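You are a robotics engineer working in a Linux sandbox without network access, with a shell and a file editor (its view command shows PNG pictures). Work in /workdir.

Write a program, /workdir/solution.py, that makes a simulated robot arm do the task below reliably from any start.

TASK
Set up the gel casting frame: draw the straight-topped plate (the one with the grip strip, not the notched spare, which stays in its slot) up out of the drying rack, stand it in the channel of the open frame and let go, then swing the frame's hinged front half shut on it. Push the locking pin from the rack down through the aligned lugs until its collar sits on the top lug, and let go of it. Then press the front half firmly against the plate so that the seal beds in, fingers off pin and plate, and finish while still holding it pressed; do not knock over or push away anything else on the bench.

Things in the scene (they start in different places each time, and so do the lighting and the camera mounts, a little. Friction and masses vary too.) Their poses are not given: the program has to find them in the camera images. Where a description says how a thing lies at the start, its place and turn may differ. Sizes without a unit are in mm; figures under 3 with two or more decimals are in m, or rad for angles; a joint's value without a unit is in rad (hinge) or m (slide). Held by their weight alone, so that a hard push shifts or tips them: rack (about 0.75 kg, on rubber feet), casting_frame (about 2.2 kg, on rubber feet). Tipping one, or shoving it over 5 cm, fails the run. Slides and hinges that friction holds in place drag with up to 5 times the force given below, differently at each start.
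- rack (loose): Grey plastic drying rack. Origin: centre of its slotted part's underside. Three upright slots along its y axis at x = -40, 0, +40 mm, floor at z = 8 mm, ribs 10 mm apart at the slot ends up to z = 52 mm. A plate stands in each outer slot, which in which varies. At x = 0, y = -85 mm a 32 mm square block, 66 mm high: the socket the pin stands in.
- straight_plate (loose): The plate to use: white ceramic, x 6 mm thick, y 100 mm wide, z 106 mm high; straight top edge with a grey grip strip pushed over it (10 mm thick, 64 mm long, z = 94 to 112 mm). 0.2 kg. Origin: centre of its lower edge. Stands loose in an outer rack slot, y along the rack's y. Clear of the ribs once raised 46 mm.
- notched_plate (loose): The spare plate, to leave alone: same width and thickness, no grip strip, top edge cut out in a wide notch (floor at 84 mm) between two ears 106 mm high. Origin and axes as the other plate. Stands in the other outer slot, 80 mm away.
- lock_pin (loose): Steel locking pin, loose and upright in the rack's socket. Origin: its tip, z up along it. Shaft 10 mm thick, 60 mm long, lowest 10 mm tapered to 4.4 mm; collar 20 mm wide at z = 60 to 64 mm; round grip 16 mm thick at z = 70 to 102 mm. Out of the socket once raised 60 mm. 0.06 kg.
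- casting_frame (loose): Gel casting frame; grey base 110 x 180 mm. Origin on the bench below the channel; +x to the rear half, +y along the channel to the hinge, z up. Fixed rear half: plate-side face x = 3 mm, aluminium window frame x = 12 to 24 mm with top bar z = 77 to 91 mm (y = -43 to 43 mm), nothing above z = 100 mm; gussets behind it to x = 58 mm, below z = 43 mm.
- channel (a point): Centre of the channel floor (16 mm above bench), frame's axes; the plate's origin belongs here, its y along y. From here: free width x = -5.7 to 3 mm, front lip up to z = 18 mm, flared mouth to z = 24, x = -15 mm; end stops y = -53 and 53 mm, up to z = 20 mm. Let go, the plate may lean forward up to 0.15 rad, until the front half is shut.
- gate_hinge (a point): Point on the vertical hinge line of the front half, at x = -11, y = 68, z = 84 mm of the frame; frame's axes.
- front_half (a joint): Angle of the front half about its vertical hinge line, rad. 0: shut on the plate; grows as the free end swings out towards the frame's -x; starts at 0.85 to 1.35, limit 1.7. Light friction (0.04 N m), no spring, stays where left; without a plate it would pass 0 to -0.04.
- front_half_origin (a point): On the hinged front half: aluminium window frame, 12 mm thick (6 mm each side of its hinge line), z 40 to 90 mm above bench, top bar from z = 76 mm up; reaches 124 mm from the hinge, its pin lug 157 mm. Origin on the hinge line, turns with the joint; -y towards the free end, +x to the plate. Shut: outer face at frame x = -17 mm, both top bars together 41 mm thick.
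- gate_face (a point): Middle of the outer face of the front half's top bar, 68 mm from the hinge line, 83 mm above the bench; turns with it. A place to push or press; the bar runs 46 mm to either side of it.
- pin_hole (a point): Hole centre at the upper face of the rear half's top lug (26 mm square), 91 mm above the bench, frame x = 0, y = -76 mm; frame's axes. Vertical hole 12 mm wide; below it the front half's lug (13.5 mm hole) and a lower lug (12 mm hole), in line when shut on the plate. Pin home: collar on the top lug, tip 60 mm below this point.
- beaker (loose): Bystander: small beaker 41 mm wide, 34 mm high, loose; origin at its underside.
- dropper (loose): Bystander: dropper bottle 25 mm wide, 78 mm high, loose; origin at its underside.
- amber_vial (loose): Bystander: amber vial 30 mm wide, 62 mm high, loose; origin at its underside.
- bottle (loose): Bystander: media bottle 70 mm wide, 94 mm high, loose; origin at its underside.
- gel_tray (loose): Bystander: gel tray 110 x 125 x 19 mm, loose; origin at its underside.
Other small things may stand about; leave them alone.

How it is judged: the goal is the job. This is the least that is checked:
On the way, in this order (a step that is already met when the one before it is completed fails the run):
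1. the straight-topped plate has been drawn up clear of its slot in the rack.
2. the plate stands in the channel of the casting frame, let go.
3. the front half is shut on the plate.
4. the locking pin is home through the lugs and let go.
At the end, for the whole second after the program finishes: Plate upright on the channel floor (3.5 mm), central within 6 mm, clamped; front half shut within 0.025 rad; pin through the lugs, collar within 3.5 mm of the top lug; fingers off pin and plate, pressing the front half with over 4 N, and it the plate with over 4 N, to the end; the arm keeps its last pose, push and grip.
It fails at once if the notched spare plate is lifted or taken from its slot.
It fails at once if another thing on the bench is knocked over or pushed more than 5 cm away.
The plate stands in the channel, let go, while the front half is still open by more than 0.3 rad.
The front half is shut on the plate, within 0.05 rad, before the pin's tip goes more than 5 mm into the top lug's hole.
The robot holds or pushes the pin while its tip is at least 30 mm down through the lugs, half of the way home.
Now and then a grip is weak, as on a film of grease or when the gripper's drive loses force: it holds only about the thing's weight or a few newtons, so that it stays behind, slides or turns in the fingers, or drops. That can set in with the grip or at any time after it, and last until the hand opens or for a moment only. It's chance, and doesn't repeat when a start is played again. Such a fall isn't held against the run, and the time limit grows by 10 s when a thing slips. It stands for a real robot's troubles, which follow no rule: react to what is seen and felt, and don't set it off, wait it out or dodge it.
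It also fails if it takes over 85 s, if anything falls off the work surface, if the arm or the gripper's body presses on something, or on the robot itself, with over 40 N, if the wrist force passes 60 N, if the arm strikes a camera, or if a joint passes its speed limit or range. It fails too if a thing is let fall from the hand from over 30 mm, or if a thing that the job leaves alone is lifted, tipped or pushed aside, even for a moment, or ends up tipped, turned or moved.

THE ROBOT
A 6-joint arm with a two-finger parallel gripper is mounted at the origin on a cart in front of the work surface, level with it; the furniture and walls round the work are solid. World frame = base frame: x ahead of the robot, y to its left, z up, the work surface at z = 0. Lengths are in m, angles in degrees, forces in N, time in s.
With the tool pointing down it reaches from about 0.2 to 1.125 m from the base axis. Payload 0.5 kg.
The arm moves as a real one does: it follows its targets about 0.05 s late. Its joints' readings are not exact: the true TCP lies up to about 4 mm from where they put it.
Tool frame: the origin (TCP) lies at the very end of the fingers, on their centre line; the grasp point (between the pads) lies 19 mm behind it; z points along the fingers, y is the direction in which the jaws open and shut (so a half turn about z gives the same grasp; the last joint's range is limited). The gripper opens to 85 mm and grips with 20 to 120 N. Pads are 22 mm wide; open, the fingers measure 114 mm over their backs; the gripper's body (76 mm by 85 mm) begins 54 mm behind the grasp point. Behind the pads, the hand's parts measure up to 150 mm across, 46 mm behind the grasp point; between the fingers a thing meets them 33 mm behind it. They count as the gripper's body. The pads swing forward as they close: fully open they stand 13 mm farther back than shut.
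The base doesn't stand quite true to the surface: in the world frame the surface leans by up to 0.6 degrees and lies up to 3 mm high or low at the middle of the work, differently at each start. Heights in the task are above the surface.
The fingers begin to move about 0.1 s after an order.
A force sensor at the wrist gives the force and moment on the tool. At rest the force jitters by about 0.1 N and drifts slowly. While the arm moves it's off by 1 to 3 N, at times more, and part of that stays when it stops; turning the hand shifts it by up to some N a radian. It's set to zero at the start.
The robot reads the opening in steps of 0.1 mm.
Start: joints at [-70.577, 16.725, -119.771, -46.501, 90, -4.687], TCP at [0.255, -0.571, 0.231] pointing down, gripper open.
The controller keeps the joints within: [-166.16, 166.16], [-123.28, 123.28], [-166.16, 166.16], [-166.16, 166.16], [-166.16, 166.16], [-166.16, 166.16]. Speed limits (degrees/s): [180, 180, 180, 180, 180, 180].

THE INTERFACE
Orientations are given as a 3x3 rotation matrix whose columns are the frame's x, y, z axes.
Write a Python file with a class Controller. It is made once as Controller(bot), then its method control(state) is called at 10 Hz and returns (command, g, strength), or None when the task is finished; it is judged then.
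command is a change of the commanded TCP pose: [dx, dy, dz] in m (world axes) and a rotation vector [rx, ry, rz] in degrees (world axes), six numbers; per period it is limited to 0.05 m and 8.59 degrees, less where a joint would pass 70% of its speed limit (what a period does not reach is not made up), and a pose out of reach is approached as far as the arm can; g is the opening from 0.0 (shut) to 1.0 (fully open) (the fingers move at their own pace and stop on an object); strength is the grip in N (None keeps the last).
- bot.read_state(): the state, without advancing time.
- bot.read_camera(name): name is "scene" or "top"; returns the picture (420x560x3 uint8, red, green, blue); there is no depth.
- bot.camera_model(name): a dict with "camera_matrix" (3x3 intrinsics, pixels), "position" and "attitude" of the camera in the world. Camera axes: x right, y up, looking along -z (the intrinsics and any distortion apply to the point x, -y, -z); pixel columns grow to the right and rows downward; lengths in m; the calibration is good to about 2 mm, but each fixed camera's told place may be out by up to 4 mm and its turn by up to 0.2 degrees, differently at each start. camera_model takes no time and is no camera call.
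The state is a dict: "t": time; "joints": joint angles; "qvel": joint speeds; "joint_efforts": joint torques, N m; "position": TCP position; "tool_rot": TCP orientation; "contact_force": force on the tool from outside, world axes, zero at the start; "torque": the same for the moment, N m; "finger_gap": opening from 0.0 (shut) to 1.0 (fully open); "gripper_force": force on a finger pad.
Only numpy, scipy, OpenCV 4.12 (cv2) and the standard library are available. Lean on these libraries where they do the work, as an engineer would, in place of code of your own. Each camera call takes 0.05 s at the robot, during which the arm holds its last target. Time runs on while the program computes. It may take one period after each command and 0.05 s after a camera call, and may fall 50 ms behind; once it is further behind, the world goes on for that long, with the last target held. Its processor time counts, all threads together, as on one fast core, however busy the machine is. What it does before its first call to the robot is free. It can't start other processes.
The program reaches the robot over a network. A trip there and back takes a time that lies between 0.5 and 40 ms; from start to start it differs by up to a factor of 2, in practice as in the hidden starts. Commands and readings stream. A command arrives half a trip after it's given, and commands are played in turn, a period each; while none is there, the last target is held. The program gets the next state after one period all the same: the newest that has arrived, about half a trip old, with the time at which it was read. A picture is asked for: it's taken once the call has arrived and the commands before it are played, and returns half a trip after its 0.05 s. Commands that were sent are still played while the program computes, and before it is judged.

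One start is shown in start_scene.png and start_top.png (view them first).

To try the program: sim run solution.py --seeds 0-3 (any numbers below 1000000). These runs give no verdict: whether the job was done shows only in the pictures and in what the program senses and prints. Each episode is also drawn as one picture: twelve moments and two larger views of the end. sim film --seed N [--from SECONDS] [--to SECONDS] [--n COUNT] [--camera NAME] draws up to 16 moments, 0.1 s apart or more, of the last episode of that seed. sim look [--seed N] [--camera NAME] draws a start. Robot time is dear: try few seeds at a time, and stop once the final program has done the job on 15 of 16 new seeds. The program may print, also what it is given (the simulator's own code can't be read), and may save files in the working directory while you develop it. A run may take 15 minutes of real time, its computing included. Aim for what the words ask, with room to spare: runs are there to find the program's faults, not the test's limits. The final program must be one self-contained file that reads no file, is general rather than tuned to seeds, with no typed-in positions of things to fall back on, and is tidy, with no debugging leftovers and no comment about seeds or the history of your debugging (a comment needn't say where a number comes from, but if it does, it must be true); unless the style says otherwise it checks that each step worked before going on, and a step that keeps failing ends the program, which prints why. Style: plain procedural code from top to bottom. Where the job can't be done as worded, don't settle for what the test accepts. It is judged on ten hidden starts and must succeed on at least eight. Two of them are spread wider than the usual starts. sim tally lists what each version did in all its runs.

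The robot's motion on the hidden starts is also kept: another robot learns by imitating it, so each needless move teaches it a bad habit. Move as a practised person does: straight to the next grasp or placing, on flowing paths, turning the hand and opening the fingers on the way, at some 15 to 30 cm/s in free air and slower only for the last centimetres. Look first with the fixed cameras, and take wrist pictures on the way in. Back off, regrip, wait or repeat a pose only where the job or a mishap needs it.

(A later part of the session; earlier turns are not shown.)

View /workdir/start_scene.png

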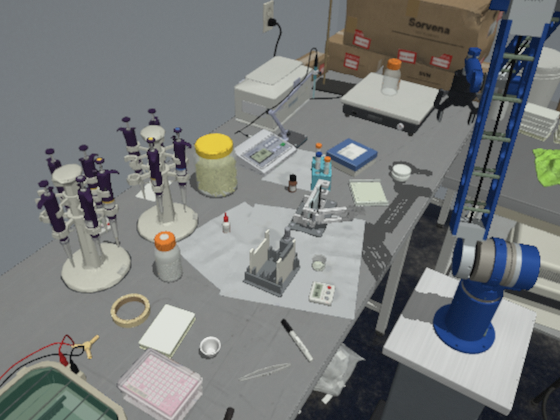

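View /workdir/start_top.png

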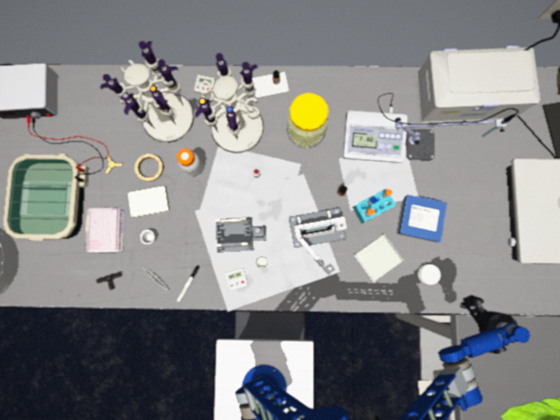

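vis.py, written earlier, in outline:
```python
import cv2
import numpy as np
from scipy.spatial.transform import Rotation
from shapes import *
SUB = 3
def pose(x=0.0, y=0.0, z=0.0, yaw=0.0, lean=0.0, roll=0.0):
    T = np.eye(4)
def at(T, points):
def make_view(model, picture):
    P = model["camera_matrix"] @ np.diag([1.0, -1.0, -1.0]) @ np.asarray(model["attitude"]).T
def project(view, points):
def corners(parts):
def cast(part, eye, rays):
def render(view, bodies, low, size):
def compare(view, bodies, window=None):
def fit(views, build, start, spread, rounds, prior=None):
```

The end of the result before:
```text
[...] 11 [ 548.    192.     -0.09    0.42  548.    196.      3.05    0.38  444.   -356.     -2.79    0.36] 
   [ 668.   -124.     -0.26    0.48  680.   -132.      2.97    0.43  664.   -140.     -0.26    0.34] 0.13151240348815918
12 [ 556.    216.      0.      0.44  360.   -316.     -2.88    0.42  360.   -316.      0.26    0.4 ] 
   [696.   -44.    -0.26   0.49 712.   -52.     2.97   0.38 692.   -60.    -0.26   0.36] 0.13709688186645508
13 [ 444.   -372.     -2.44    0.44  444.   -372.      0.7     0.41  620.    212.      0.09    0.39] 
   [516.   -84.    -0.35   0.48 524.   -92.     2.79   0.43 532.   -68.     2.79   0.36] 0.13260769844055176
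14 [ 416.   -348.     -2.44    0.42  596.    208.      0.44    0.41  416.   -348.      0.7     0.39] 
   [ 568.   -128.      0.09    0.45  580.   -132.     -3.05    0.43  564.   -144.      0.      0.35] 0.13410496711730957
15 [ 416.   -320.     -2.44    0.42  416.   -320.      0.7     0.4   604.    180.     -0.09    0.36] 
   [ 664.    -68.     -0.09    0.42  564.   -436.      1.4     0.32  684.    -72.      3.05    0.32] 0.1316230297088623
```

```bash
cd /workdir; cat > t2.py <<'E'
import os; os.environ['OPENBLAS_NUM_THREADS']='1'
import pickle,time
from vis import *
import shapes as S
np.set_printoptions(precision=2,suppress=True,linewidth=200)
def rackb(side):
    def b(q,k):
        T=pose(q[0]+k*q[3],q[1]+k*q[4],0,q[2])
        return [(S.RACK,T),(S.STRAIGHT,T@pose(40*side+q[5],q[6],8,0,q[7])),(S.NOTCHED,T@pose(-40*side+q[8],q[9],8,0,q[10])),(S.PIN,T@pose(0,-85,6))]
    return b
def frameb(q,k):
    T=pose(q[0]+k*q[3],q[1]+k*q[4],0,q[2])
    return [(S.FRAME,T),(S.GATE,T@pose(-11,68,0,-q[5]))]
RS=[20,20,.3,8,8,1,1.5,.04,1,1.5,.04];FS=[20,20,.3,8,8,.3]
def views(k):
    d=pickle.load(open('data/s%03d.pkl'%k,'rb'))
    return [make_view(d[n+'_m'],d[n][0]) for n in('top','scene')]
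def tile(c):
    o=[]
    for n in('seen','drawn'):
        a=np.zeros((84,84),np.uint8);x=c[n][:84,:84].clip(0,255);a[:x.shape[0],:x.shape[1]]=x
        o.append(cv2.resize(a,None,fx=5,fy=5,interpolation=cv2.INTER_CUBIC))
    return np.hstack(o)
if __name__=='__main__':
  res=[];ti=[];tj=[]
  for k in range(16):
    V=views(k);v=V[0]; t=time.time()
    Y=np.radians(np.arange(-60,60,5))
    r=[c for c in search(v,[(RACK,pose()),(STRAIGHT,pose(40,0,8)),(STRAIGHT,pose(-40,0,8))],Y,4) if c[1]>-100][0]
    f=search(v,[(FRAME,pose())],Y,1)[0]
    R=[(fit(V,rackb(s),[*r[:3]]+[0]*8,RS,10),s) for s in(1,-1)]
    g=[[c['gain'] for c in x[0][1]] for x in R]
    (q,o),s=R[np.argmax(np.sum(g,1))]
    A=np.arange(.7,1.55,.06)
    a=A[np.argmax([sum(compare(V[j],frameb([*f[:3],q[3],q[4],a],j))['gain'] for j in(0,1)) for a in A])]
    p,o2=fit(V,frameb,[*f[:3],q[3],q[4],a],FS,10)
    print(k,s,np.ravel(g).round(),q,p,round(time.time()-t,1))
    res.append((s,q,p));ti.append(np.hstack([tile(c) for c in o]));tj.append(np.hstack([tile(c) for c in o2]))
  pickle.dump(res,open('fits.pkl','wb'))
  cv2.imwrite('pics/z1.png',np.vstack([ti[7],ti[9],tj[7],tj[5]]))
E
python3 t2.py
```

View /workdir/pics/z1.png

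```text
0 1 [3705. 7314. 3364. 6204.] [503.25  67.55  -0.09  -7.75  -1.62   0.93  -0.55   0.     0.44  -0.4    0.01] [ 598.76 -161.77    0.05  -10.46    1.75    0.93] 0.5
1 -1 [4232. 6321. 4411. 6497.] [587.18 126.68   0.47   4.11   0.5   -1.16   0.52   0.03  -0.97   0.26   0.02] [ 653.41 -166.34   -0.1     3.24    3.82    0.99] 0.5
2 1 [3853. 7939. 3426. 6544.] [562.16 142.7   -0.04  -6.07   8.56  -0.5    0.76   0.     0.09   0.25   0.  ] [ 685.9  -132.56   -0.27   -4.08    8.79    1.15] 0.5
3 1 [2248. 6611. 2054. 5979.] [469.71 139.14   0.25   3.27   3.81   1.48   0.9   -0.02   0.8    0.02  -0.01] [ 512.98 -121.42   -0.22    1.38    4.92    1.36] 0.5
4 -1 [3516. 6230. 3626. 6134.] [617.02  61.23  -0.04   5.59  -2.62  -1.47   1.22   0.03  -0.49   1.97   0.02] [ 548.71 -156.77   -0.21    7.03   -4.99    1.34] 0.5
5 1 [3139. 7924. 2719. 6477.] [635.69 161.93   0.07   6.06   0.26   1.07   0.11  -0.01   1.44  -0.98  -0.01] [501.83 -80.73  -0.27   8.3   -1.07   1.03] 0.5
6 1 [2824. 6107. 2710. 5419.] [644.93  72.94   0.13   6.41  -2.25  -0.06   2.23   0.    -0.33   0.91   0.04] [ 649.18 -160.22   -0.14    8.52   -1.53    0.92] 0.5
7 -1 [3345. 8199. 3468. 8526.] [549.65 203.79   0.04  -3.19  -0.38   0.15   0.15   0.01   0.56  -0.11   0.  ] [556.79 -70.86   0.11  -5.01  -1.79   1.06] 0.5
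8 -1 [1529. 4146. 1706. 4430.] [503.89 150.93   0.37   4.47   0.46   0.76  -0.39  -0.02   0.7   -0.29  -0.03] [ 622.78 -120.53   -0.11    6.58   -1.28    0.94] 0.5
9 1 [2997. 6993. 2798. 6576.] [584.91  99.46   0.37  -6.91   3.17   0.37  -0.88   0.01  -0.25   1.33   0.03] [ 498.13 -163.06    0.16   -8.01    3.04    1.25] 0.5
10 -1 [2897. 5693. 3111. 5995.] [535.49 180.39  -0.     0.98  -1.47   0.76  -0.09   0.01   0.36  -0.29   0.01] [535.14 -94.04   0.12  -0.56  -0.89   1.29] 0.5
11 -1 [4444. 5421. 4698. 5833.] [549.57 193.57  -0.07   1.29   5.45   1.93   0.18  -0.     1.    -0.13  -0.  ] [ 668.65 -122.39   -0.23   -0.94    3.44    1.  ] 0.5
12 -1 [3250. 7612. 3373. 7971.] [560.68 216.84   0.01  -0.43  -4.57   0.7    0.7   -0.01   0.91   0.15  -0.01] [693.42 -42.39  -0.23  -0.82  -6.16   1.36] 0.5
13 -1 [3236. 6309. 3455. 6763.] [619.19 210.81   0.06  -2.86  -1.75   0.75  -0.27   0.01   0.75  -0.12   0.  ] [515.13 -81.53  -0.29  -1.07  -6.31   1.31] 0.5
14 -1 [3204. 4747. 3395. 5025.] [598.27 208.12   0.42   3.53  -0.15  -0.04   1.18   0.    -0.22   1.2    0.  ] [ 566.93 -127.61    0.05    0.53    3.33    1.29] 0.5
15 -1 [2557. 7411. 2784. 7888.] [609.06 179.54  -0.08  -3.54  -1.39   0.12  -1.77   0.     0.77  -1.22  -0.01] [664.18 -67.02  -0.13  -6.33   1.69   1.31] 0.5
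/workdir/vis.py:31: RuntimeWarning: divide by zero encountered in divide
  ends = [((part[1 + 2 * a] - eye[a]) / rays[a], (part[2 + 2 * a] - eye[a]) / rays[a]) for a in range(3)]
```

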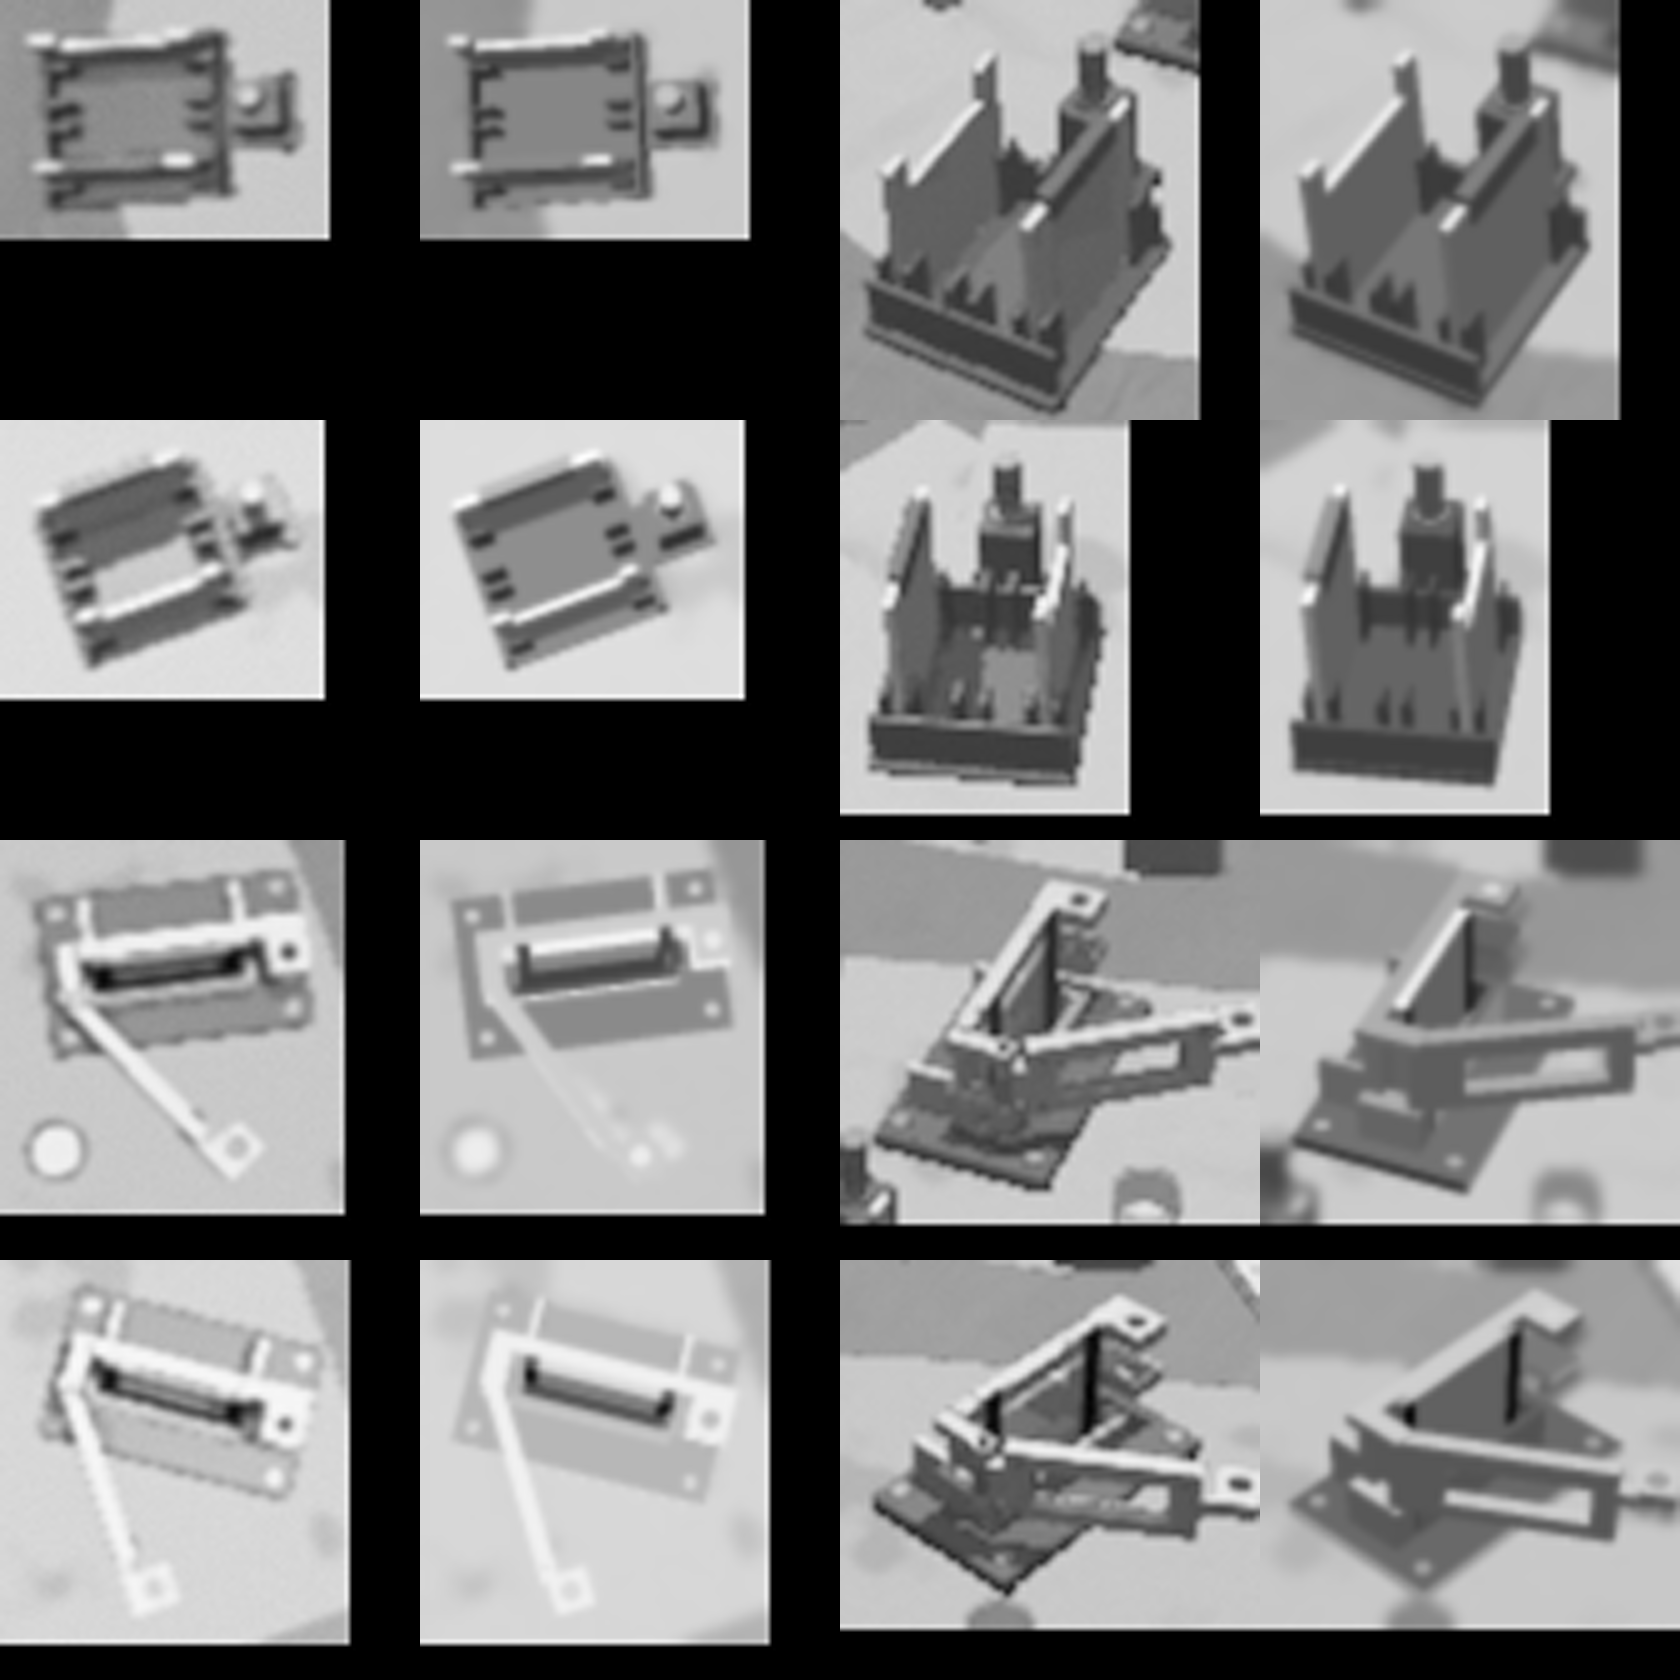

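```bash
cd /workdir; cat > geo.py <<'E'
from t2 import *
import multiprocessing as mp, sys, json, warnings; warnings.simplefilter('ignore')
F0=dict(bx=-45,by=0,bz0=2,bz=10,ry0=-66,ry1=66,gx=4,gz=88,sy0=40,sy1=50,sz=86,sx=12,fx=-8,tz=83,l0=50,l1=58,lx=24,hx=-15,hy0=60,hy1=76,hz0=84,hz1=91,hl=38,lipx0=-15,lipx1=-9,lipy=56,lipz=38,ey=59,ez=36,ex=-8,g0=49,g1=55,gh=42,sr=5,sx0=-32,sx1=52,sy=77,sh=12,
 wb=52,we=110,ws=26,gs=6,u0=68,u1=76,px=12,kz=94,kr=4,pz0=50,pz1=80,pw=5,py=44,wz=30)
def frame(**p):
    globals().update(p)
    S.FRAME=[("base",bx,bx+110,by-90,by+90,bz0,bz),("alu",12,24,-89,ry1,10,91),("glass",gx,12,-sy0,sy0,16,gz),
     ("seal",3,sx,-sy1,-sy0,16,sz),("seal",3,sx,sy0,sy1,16,sz),("floor",fx,3,-53,53,10,16),("seal",3,12,-sy0,sy0,16,wz),
     ("alu",-13,13,-89,-63,tz,91),("lug",-13,12,-89,-63,l0,l1),("round hole",-6,6,-82,-70,90,91.1),
     ("alu",hx,24,hy0,hy1,hz0,hz1),("lug",hx,24,hy0,hy1,10,hl),("lip",lipx0,lipx1,-lipy,lipy,10,lipz),("lip",ex,12,-ey,-53,10,ez),("lip",ex,12,53,ey,10,ez),
     ("alu",24,58,-g1,-g0,10,gh),("alu",24,58,g0,g1,10,gh),("round axle",-11-kr,-11+kr,68-kr,68+kr,10,kz)]+[("round screw",x-sr,x+sr,y-sr,y+sr,bz,sh) for x in(sx0,sx1) for y in(by-sy,by+sy)]
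    S.GATE=[("alu",-6,6,-124,-gs,76,90),("alu",-6,6,-124,6,40,wb),("alu",-6,6,-124,-we,wb,76),("alu",-6,6,-ws,6,wb,76),("alu",-2,24,-157,-131,u0,u1),("alu",-6,6,-135,-124,u0,u1),("round eye",4.3,17.7,-150.7,-137.3,u1-1,u1+.1)]
R0=dict(bx=55,by=60,bz0=1,w0=53,w1=58,wx=55,wz=34,tx=22,ty=107,rt=3,r0=37,rz=50,ear=38)
def rack(**p):
    globals().update(p)
    S.RACK=[("rack",-bx,bx,-by,by,bz0,8),("rack",-wx,wx,w0,w1,8,wz),("rack",-wx,wx,-w1,-w0,8,wz),("rack",-tx,tx,-ty,-by,bz0,8),("rack",-16,16,-101,-69,8,66)]
    S.RACK+=[("rib",x+a,x+a+rt,*y,8,rz) for x in(-40,0,40) for a in(-5-rt,5) for y in((-w0,-r0),(r0,w0))]
    S.NOTCHED=[("ceramic",-3,3,-50,50,0,84),("ceramic",-3,3,-50,-ear,84,106),("ceramic",-3,3,ear,50,84,106)]
VV=[views(k) for k in range(16)]
def job(a):
    what,p,k,r,mode,win=a
    (frame if what=='f' else rack)(**p)
    for j in(0,1): VV[k][j]['blur']=p['blur%d'%j]/20
    b,q,sp=(frameb,r[2],FS) if what=='f' else (rackb(r[0]),r[1],RS)
    if mode=='fit':
        if what=='r': pr=q.copy();pr[5:]=0
        else: pr=None
        q,o=fit(VV[k],b,q,sp,8,pr); return ((r[0],r[1],q) if what=='f' else (r[0],q,r[2])),[c['window'] for c in o]
    return sum(np.log1p(((c['seen']-c['drawn'])/20)**2).sum() for c in [compare(VV[k][j],b(q,j),win[j]) for j in(0,1)])
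if __name__=='__main__':
  res=pickle.load(open('fits.pkl','rb'))
  for r in res: r[2][:2]-=5*np.array([np.cos(r[2][2]),np.sin(r[2][2])])
  with mp.Pool(4) as P:
    for what,p in(('f',F0),('r',R0)):
        p.update(blur0=13,blur1=11)
        for n in 'ry0 lx px pz0 pz1 pw py'.split(): p.pop(n,0)
        for step in(3,2,2,1,1,1,.5,.5):
            res,win=zip(*P.map(job,[(what,p,k,res[k],'fit',0) for k in range(16)]))
            cost=lambda p:sum(P.map(job,[(what,p,k,res[k],'c',win[k]) for k in range(16)]))
            best=cost(p)
            for n in p:
                for s in(step,-step):
                    ok=0
                    while ok<3:
                        c=cost({**p,n:p[n]+s})
                        if c<best-3: best=c;p[n]+=s;ok+=1
                        else:break
                    if ok:break
            print(what,step,best,flush=True)
        print(p); json.dump(p,open(what+'.json','w'))
  pickle.dump(res,open('fits2.pkl','wb'))
  frame(**F0);rack(**R0)
  for r in res: print(*r)
  cv2.imwrite('pics/z1.png',np.vstack([np.hstack([tile(compare(VV[k][j],frameb(res[k][2],j))) for j in(0,1)]) for k in(7,5,11,9)]))
E
time python3 geo.py
```

View /workdir/pics/z1.png

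```text
f 3 34414.46357843064
f 2 29389.84379963378
f 2 29055.848157677778
f 1 28584.456695708694
f 1 28472.950142077556
f 1 28479.51764771188
f 0.5 28312.010854701723
f 0.5 28265.31254706605
{'bx': -42.5, 'by': -6, 'bz0': 5, 'bz': 11, 'ry1': 59, 'gx': 6.5, 'gz': 78.5, 'sy0': 37.5, 'sy1': 49, 'sz': 100.5, 'sx': 6, 'fx': -1.5, 'tz': 80, 'l0': 56, 'l1': 56, 'hx': -18, 'hy0': 60, 'hy1': 73, 'hz0': 82, 'hz1': 90, 'hl': 49.5, 'lipx0': -15, 'lipx1': -6.5, 'lipy': 57, 'lipz': 36, 'ey': 52.5, 'ez': 34, 'ex': -8, 'g0': 47, 'g1': 54.5, 'gh': 42, 'sr': 5.5, 'sx0': -30, 'sx1': 54, 'sy': 76, 'sh': 17, 'wb': 54.5, 'we': 106.5, 'ws': 49, 'gs': 12.5, 'u0': 76, 'u1': 76, 'kz': 90.5, 'kr': 7, 'wz': 23, 'blur0': 14.5, 'blur1': 11.5}
r 3 21128.39642821853
r 2 19489.033577565668
r 2 19031.53345974574
r 1 18562.949581511715
r 1 18401.173499684075
r 1 18357.613013837818
r 0.5 18126.042670650302
r 0.5 18109.42059743614
{'bx': 56.5, 'by': 62.5, 'bz0': 2, 'w0': 53.5, 'w1': 57.5, 'wx': 55, 'wz': 38, 'tx': 24.5, 'ty': 108.0, 'rt': 4.5, 'r0': 37, 'rz': 52, 'ear': 34.5, 'blur0': 15.5, 'blur1': 11.5}
1 [504.25  67.4   -0.1   -8.13  -1.05   0.78  -0.96  -0.    -0.13  -1.74   0.01] [ 597.2  -160.59    0.06  -10.39    0.85    0.92]
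-1 [588.32 126.35   0.47   3.4    0.71  -1.17   1.85   0.02  -1.46   1.07   0.02] [ 652.98 -164.71   -0.09    3.03    2.76    0.98]
1 [562.51 142.91  -0.04  -6.05   8.69  -0.76   0.58   0.     0.02  -0.8   -0.  ] [ 685.62 -131.44   -0.27   -8.16   12.04    1.11]
1 [470.39 139.71   0.25   2.38   5.52   0.73  -0.56  -0.02   0.56  -0.06  -0.01] [ 511.81 -119.75   -0.22    2.84    4.06    1.34]
-1 [617.86  61.29  -0.05   7.04  -2.41  -1.77  -0.06   0.03  -0.8    0.21   0.02] [ 547.98 -155.3    -0.21    8.33   -5.32    1.32]
1 [636.14 162.16   0.07   5.92   0.83   0.63  -0.24  -0.01   0.94  -1.57  -0.01] [499.86 -77.94  -0.28   6.29   0.51   0.98]
1 [646.86  73.26   0.13   5.93  -2.06  -0.22  -0.08   0.02  -0.37  -0.08   0.02] [ 648.28 -159.16   -0.13    5.41   -1.38    0.91]
-1 [550.52 204.03   0.04  -3.44   0.49  -0.53  -1.06   0.01  -0.04  -0.94   0.  ] [549.14 -67.45   0.11  -5.73   1.75   0.92]
-1 [504.32 152.76   0.37   4.24   1.83   0.69  -0.54  -0.01   0.42  -3.13   0.02] [ 622.29 -119.57   -0.11    6.95   -1.65    0.93]
1 [585.88  98.89   0.37  -7.61   4.27  -0.71  -0.03   0.02   0.05   0.15   0.02] [ 496.47 -162.8     0.16   -6.98    3.19    1.24]
-1 [536.28 181.13  -0.01   0.77  -1.72   0.58  -0.92   0.01   0.32  -0.27   0.  ] [532.56 -92.41   0.12  -0.23  -0.7    1.26]
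-1 [550.63 194.31  -0.08   1.01   5.4    1.26  -0.62  -0.     0.47  -0.88  -0.01] [ 663.1  -119.48   -0.23    1.57    3.96    0.95]
-1 [561.16 217.06   0.01  -0.43  -3.57   0.13  -0.59  -0.01   0.57  -0.56  -0.01] [691.95 -40.93  -0.24   1.51  -6.28   1.33]
-1 [619.93 211.24   0.06  -3.22  -0.99   0.13  -1.72   0.01   0.42  -0.38  -0.  ] [511.72 -77.57  -0.3   -3.13  -2.06   1.23]
-1 [598.64 209.01   0.42   2.71   0.83   0.04  -0.26  -0.01  -0.01  -0.11  -0.01] [ 560.12 -124.18    0.06    3.59   -0.06    1.29]
-1 [609.47 179.27  -0.08  -3.72  -0.6   -0.17  -1.87   0.     0.26  -0.87  -0.01] [663.97 -66.07  -0.13  -5.64   1.81   1.3 ]

real	0m47.402s
user	2m49.130s
sys	0m1.881s
```

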